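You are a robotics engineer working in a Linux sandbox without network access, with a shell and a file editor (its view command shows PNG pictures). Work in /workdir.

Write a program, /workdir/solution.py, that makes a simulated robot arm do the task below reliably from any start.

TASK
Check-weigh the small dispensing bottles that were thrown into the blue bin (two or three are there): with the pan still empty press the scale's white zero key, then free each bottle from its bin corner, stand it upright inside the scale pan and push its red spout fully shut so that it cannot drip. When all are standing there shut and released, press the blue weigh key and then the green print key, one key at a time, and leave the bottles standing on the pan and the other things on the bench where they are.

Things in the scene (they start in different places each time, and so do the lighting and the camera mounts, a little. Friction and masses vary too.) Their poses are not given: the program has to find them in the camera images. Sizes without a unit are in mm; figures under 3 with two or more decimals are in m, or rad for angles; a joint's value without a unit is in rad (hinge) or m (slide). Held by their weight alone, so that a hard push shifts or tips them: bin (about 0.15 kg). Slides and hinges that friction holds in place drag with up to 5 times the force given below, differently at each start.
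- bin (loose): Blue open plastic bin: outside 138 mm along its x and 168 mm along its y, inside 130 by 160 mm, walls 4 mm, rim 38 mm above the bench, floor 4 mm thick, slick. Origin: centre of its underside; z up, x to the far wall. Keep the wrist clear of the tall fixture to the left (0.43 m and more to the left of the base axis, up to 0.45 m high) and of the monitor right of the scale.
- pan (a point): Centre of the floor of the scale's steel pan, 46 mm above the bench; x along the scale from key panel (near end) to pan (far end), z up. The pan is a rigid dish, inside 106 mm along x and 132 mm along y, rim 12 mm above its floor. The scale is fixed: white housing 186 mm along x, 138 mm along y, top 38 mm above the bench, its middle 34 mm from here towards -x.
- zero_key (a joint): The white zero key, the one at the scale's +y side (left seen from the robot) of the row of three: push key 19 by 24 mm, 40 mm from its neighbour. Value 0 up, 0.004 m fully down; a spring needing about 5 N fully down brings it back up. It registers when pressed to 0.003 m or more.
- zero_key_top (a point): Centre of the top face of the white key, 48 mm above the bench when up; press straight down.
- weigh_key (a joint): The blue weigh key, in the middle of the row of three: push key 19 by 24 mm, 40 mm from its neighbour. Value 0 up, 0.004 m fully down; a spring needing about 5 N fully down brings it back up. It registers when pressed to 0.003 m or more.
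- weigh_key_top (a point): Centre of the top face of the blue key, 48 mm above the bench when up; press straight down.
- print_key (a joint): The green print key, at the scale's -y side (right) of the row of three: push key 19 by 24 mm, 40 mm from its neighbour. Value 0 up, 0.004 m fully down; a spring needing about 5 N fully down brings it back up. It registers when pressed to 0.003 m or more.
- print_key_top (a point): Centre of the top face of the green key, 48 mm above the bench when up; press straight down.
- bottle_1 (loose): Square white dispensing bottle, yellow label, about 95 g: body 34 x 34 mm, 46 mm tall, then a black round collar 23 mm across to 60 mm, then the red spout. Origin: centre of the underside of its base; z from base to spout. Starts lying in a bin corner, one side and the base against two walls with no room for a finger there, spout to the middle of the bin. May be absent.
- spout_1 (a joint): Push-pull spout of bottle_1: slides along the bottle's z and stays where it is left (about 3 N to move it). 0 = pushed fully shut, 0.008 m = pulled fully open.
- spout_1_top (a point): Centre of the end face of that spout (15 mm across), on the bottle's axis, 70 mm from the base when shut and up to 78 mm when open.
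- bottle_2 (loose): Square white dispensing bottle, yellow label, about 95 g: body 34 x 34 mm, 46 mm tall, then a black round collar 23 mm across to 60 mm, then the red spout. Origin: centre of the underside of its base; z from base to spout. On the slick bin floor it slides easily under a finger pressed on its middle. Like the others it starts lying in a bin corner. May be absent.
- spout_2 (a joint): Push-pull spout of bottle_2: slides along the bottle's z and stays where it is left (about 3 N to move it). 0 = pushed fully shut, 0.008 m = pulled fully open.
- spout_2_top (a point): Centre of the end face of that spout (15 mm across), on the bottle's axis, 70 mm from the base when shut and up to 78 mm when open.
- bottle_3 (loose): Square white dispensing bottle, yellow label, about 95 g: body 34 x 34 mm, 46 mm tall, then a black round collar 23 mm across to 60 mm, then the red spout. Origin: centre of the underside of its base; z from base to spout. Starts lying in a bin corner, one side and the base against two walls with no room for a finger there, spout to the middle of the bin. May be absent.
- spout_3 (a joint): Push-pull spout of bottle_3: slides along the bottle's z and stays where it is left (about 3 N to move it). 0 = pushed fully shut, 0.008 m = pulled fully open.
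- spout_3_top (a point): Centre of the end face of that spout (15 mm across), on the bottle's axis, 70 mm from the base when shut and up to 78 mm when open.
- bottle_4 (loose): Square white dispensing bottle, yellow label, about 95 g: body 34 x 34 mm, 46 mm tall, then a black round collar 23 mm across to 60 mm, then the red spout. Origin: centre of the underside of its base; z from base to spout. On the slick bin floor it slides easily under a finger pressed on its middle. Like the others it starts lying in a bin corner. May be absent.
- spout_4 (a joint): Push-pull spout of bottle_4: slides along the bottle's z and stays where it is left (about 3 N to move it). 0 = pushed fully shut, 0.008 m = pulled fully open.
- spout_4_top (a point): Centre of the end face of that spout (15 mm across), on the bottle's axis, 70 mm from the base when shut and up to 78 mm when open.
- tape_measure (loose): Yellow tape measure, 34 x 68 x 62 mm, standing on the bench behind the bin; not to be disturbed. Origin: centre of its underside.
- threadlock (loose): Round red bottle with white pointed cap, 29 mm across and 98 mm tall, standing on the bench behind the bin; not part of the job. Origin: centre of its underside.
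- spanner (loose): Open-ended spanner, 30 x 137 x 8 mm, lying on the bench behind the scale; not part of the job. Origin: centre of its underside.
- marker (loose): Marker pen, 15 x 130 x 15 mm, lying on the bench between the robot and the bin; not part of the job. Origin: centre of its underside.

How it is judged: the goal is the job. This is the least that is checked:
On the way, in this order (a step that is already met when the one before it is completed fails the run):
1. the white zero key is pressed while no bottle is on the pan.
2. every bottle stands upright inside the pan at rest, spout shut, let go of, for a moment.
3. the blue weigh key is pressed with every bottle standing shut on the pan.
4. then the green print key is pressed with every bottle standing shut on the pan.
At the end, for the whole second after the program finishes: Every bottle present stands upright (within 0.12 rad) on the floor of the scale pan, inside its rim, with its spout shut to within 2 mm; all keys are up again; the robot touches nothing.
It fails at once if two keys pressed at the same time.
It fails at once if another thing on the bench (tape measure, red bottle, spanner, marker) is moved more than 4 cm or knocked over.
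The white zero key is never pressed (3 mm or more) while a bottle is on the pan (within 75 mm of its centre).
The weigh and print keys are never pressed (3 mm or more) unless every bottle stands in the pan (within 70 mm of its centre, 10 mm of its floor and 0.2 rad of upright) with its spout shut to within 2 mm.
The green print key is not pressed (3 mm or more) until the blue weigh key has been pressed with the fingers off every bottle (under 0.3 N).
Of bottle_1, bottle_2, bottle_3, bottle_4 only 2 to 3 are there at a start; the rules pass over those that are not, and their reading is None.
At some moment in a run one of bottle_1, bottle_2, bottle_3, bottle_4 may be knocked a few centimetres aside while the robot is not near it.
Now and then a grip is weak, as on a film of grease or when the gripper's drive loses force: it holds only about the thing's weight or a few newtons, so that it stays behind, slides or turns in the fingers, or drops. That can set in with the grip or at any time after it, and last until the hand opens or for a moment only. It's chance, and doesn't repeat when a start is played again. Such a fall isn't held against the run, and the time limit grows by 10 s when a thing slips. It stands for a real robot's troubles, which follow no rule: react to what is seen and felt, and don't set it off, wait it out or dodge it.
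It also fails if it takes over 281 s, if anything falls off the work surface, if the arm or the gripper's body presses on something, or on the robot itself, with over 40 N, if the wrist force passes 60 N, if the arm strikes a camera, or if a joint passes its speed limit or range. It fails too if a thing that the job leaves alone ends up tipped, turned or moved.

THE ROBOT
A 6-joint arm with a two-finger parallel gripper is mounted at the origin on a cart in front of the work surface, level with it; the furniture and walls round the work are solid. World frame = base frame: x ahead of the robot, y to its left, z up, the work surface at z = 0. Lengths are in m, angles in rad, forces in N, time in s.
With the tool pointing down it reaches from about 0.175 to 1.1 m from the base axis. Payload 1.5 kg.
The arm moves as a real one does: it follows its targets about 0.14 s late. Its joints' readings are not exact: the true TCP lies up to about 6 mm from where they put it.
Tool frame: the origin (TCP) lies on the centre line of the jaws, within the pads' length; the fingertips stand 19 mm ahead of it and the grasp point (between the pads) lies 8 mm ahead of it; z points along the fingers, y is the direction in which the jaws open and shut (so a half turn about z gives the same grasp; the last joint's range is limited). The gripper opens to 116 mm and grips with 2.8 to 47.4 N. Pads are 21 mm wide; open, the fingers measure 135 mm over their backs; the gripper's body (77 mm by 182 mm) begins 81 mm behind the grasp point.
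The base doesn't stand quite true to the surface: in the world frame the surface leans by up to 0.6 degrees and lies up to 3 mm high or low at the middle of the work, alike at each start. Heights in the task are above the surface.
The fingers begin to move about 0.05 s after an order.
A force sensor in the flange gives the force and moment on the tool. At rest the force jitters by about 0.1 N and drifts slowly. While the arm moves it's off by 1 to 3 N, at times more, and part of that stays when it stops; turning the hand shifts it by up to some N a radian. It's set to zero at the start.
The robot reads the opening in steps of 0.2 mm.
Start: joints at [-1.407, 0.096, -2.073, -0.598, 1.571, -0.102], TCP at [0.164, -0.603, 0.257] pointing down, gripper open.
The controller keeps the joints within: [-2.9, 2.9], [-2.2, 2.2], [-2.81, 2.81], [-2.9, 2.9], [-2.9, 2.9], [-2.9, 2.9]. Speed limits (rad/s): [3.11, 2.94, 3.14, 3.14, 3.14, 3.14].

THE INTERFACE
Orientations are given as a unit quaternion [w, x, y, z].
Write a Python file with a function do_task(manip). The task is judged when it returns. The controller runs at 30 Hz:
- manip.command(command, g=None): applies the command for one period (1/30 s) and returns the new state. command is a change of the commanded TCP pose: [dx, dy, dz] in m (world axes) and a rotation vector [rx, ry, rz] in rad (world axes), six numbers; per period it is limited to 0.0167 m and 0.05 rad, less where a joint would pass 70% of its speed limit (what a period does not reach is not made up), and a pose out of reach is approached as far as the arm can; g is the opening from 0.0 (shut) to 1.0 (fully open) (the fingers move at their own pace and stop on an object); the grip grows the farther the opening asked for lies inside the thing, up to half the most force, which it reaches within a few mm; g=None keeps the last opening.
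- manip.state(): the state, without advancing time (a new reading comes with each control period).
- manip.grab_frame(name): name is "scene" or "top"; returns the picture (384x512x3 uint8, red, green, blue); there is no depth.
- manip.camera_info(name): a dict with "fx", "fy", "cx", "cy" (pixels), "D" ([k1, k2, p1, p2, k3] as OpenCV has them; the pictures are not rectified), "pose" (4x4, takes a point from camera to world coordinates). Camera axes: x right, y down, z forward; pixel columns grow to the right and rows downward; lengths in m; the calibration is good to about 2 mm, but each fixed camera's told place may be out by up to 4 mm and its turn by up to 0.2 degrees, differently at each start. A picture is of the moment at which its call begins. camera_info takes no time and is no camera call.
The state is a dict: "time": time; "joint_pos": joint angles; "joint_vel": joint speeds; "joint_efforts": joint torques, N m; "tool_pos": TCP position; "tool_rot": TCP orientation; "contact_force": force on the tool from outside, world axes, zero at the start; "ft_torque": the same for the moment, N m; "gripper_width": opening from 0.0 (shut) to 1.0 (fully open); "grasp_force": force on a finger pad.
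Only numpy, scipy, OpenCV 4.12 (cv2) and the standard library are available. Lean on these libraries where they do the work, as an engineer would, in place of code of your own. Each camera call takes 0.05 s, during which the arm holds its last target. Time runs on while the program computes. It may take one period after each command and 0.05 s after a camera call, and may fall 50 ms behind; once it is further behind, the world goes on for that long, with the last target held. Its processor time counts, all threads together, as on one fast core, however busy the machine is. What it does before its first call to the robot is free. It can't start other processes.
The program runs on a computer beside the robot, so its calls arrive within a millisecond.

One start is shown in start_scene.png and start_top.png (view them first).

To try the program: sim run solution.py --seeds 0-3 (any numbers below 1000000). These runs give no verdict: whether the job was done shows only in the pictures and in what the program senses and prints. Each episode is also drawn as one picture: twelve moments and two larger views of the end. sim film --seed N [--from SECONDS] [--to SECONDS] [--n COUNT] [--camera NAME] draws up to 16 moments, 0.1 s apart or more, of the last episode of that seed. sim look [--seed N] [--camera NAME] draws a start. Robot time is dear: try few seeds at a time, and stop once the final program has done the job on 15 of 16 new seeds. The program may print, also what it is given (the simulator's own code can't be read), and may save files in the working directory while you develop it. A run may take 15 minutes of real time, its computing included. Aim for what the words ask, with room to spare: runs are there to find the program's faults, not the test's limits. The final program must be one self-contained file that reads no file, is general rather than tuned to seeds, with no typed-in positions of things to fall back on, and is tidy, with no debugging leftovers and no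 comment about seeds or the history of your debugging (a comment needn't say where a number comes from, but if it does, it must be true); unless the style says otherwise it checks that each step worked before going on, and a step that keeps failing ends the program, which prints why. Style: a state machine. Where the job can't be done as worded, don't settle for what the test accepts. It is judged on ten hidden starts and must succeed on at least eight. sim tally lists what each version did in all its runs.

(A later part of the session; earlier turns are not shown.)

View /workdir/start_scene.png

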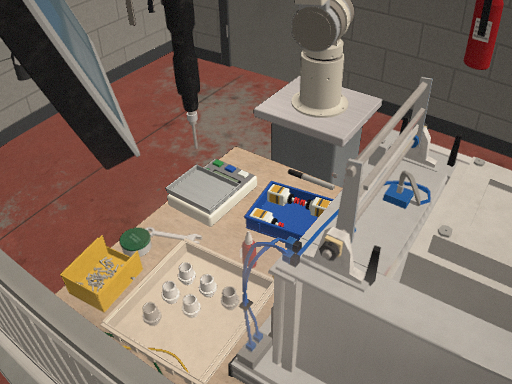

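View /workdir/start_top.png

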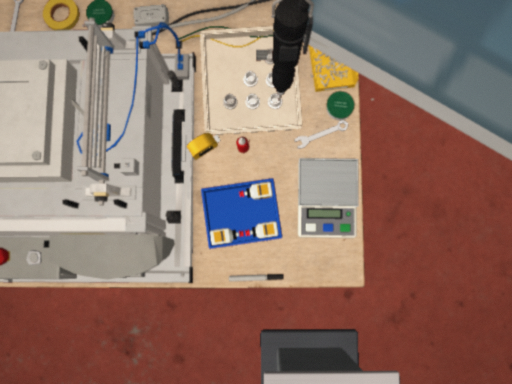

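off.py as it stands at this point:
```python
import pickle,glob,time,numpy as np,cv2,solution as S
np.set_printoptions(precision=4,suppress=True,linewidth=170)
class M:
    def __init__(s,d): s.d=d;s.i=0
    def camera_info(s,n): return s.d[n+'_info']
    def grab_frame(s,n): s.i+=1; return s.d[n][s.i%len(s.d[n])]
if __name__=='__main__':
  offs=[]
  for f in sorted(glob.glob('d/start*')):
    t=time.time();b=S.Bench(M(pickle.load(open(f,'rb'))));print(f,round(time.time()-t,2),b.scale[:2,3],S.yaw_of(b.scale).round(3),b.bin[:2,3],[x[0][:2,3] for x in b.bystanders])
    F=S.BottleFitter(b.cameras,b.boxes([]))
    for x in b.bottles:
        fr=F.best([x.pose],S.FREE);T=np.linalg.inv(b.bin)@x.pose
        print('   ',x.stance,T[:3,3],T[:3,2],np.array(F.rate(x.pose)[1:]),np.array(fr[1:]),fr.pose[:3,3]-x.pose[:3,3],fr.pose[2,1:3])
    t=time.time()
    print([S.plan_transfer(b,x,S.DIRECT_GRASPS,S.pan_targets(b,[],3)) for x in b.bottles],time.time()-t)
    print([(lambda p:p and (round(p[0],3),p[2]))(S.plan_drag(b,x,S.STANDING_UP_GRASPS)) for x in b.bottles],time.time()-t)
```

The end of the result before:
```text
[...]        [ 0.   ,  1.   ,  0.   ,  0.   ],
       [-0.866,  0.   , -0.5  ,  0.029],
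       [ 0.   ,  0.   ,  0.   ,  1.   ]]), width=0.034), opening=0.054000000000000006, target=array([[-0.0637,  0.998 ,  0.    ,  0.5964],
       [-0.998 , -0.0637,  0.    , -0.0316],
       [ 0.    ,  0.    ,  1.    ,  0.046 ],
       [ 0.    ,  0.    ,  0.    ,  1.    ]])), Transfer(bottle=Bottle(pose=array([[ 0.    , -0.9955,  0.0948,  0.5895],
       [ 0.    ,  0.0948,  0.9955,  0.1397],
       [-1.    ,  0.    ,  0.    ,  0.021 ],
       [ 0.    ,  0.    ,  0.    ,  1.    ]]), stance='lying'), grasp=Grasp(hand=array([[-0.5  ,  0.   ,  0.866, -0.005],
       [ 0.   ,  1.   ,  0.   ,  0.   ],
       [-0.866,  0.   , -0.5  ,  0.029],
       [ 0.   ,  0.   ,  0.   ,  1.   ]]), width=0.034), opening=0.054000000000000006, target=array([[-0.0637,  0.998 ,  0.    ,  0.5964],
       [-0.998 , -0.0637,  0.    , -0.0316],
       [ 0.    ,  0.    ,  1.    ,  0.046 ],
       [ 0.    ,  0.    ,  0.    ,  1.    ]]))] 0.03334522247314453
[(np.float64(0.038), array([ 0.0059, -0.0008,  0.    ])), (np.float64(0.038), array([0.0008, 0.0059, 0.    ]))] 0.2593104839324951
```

```bash
cd /workdir; cat > ov.py <<'E'
import pickle,glob,numpy as np,cv2,solution as S
from off import M
COL={0:(255,255,255),1:(255,140,0),2:(0,255,0),3:(255,0,255)}
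def draw(b,poses,centre,r=55,k=6,screens=None,maps=True):
    out=[]
    for cam in b.cameras:
        u,v=cam.pixels(np.array(centre)).astype(int)
        crop=lambda im,i=cv2.INTER_CUBIC:cv2.resize(np.clip(im[v-r:v+r,u-r:u+r],0,1)*255,None,fx=k,fy=k,interpolation=i).clip(0,255).astype('uint8')
        im=crop(cam.image*.9)
        F=S.BottleFitter([cam],screens or b.boxes([]))
        for T in poses:
            for _,idx,_a in F._visible(T):
                for p,c in zip(cam.pixels(S.apply(T,S.SKIN[idx])),S.SKIN_COLOURS[idx]):
                    cv2.circle(im,tuple(((p-[u-r,v-r]+.5)*k).astype(int)),1,COL[c] if c else (0,200,255),-1)
        out.append(im)
        if maps: out.append(crop(np.dstack([cam.colours[3],cam.colours[1],cam.colours[2]]),cv2.INTER_NEAREST))
    return np.hstack(out)
if __name__=='__main__':
  o=[]
  for f in ('74072','17893','2921'):
    b=S.Bench(M(pickle.load(open(f'd/start{f}.pkl','rb'))))
    o.append(draw(b,[x.pose for x in b.bottles],b.bin[:3,3]+[.05,-.02,.02],r=62,k=4))
  cv2.imwrite('v.png',np.vstack(o)[...,::-1])
E
python3 ov.py
```

View /workdir/v.png

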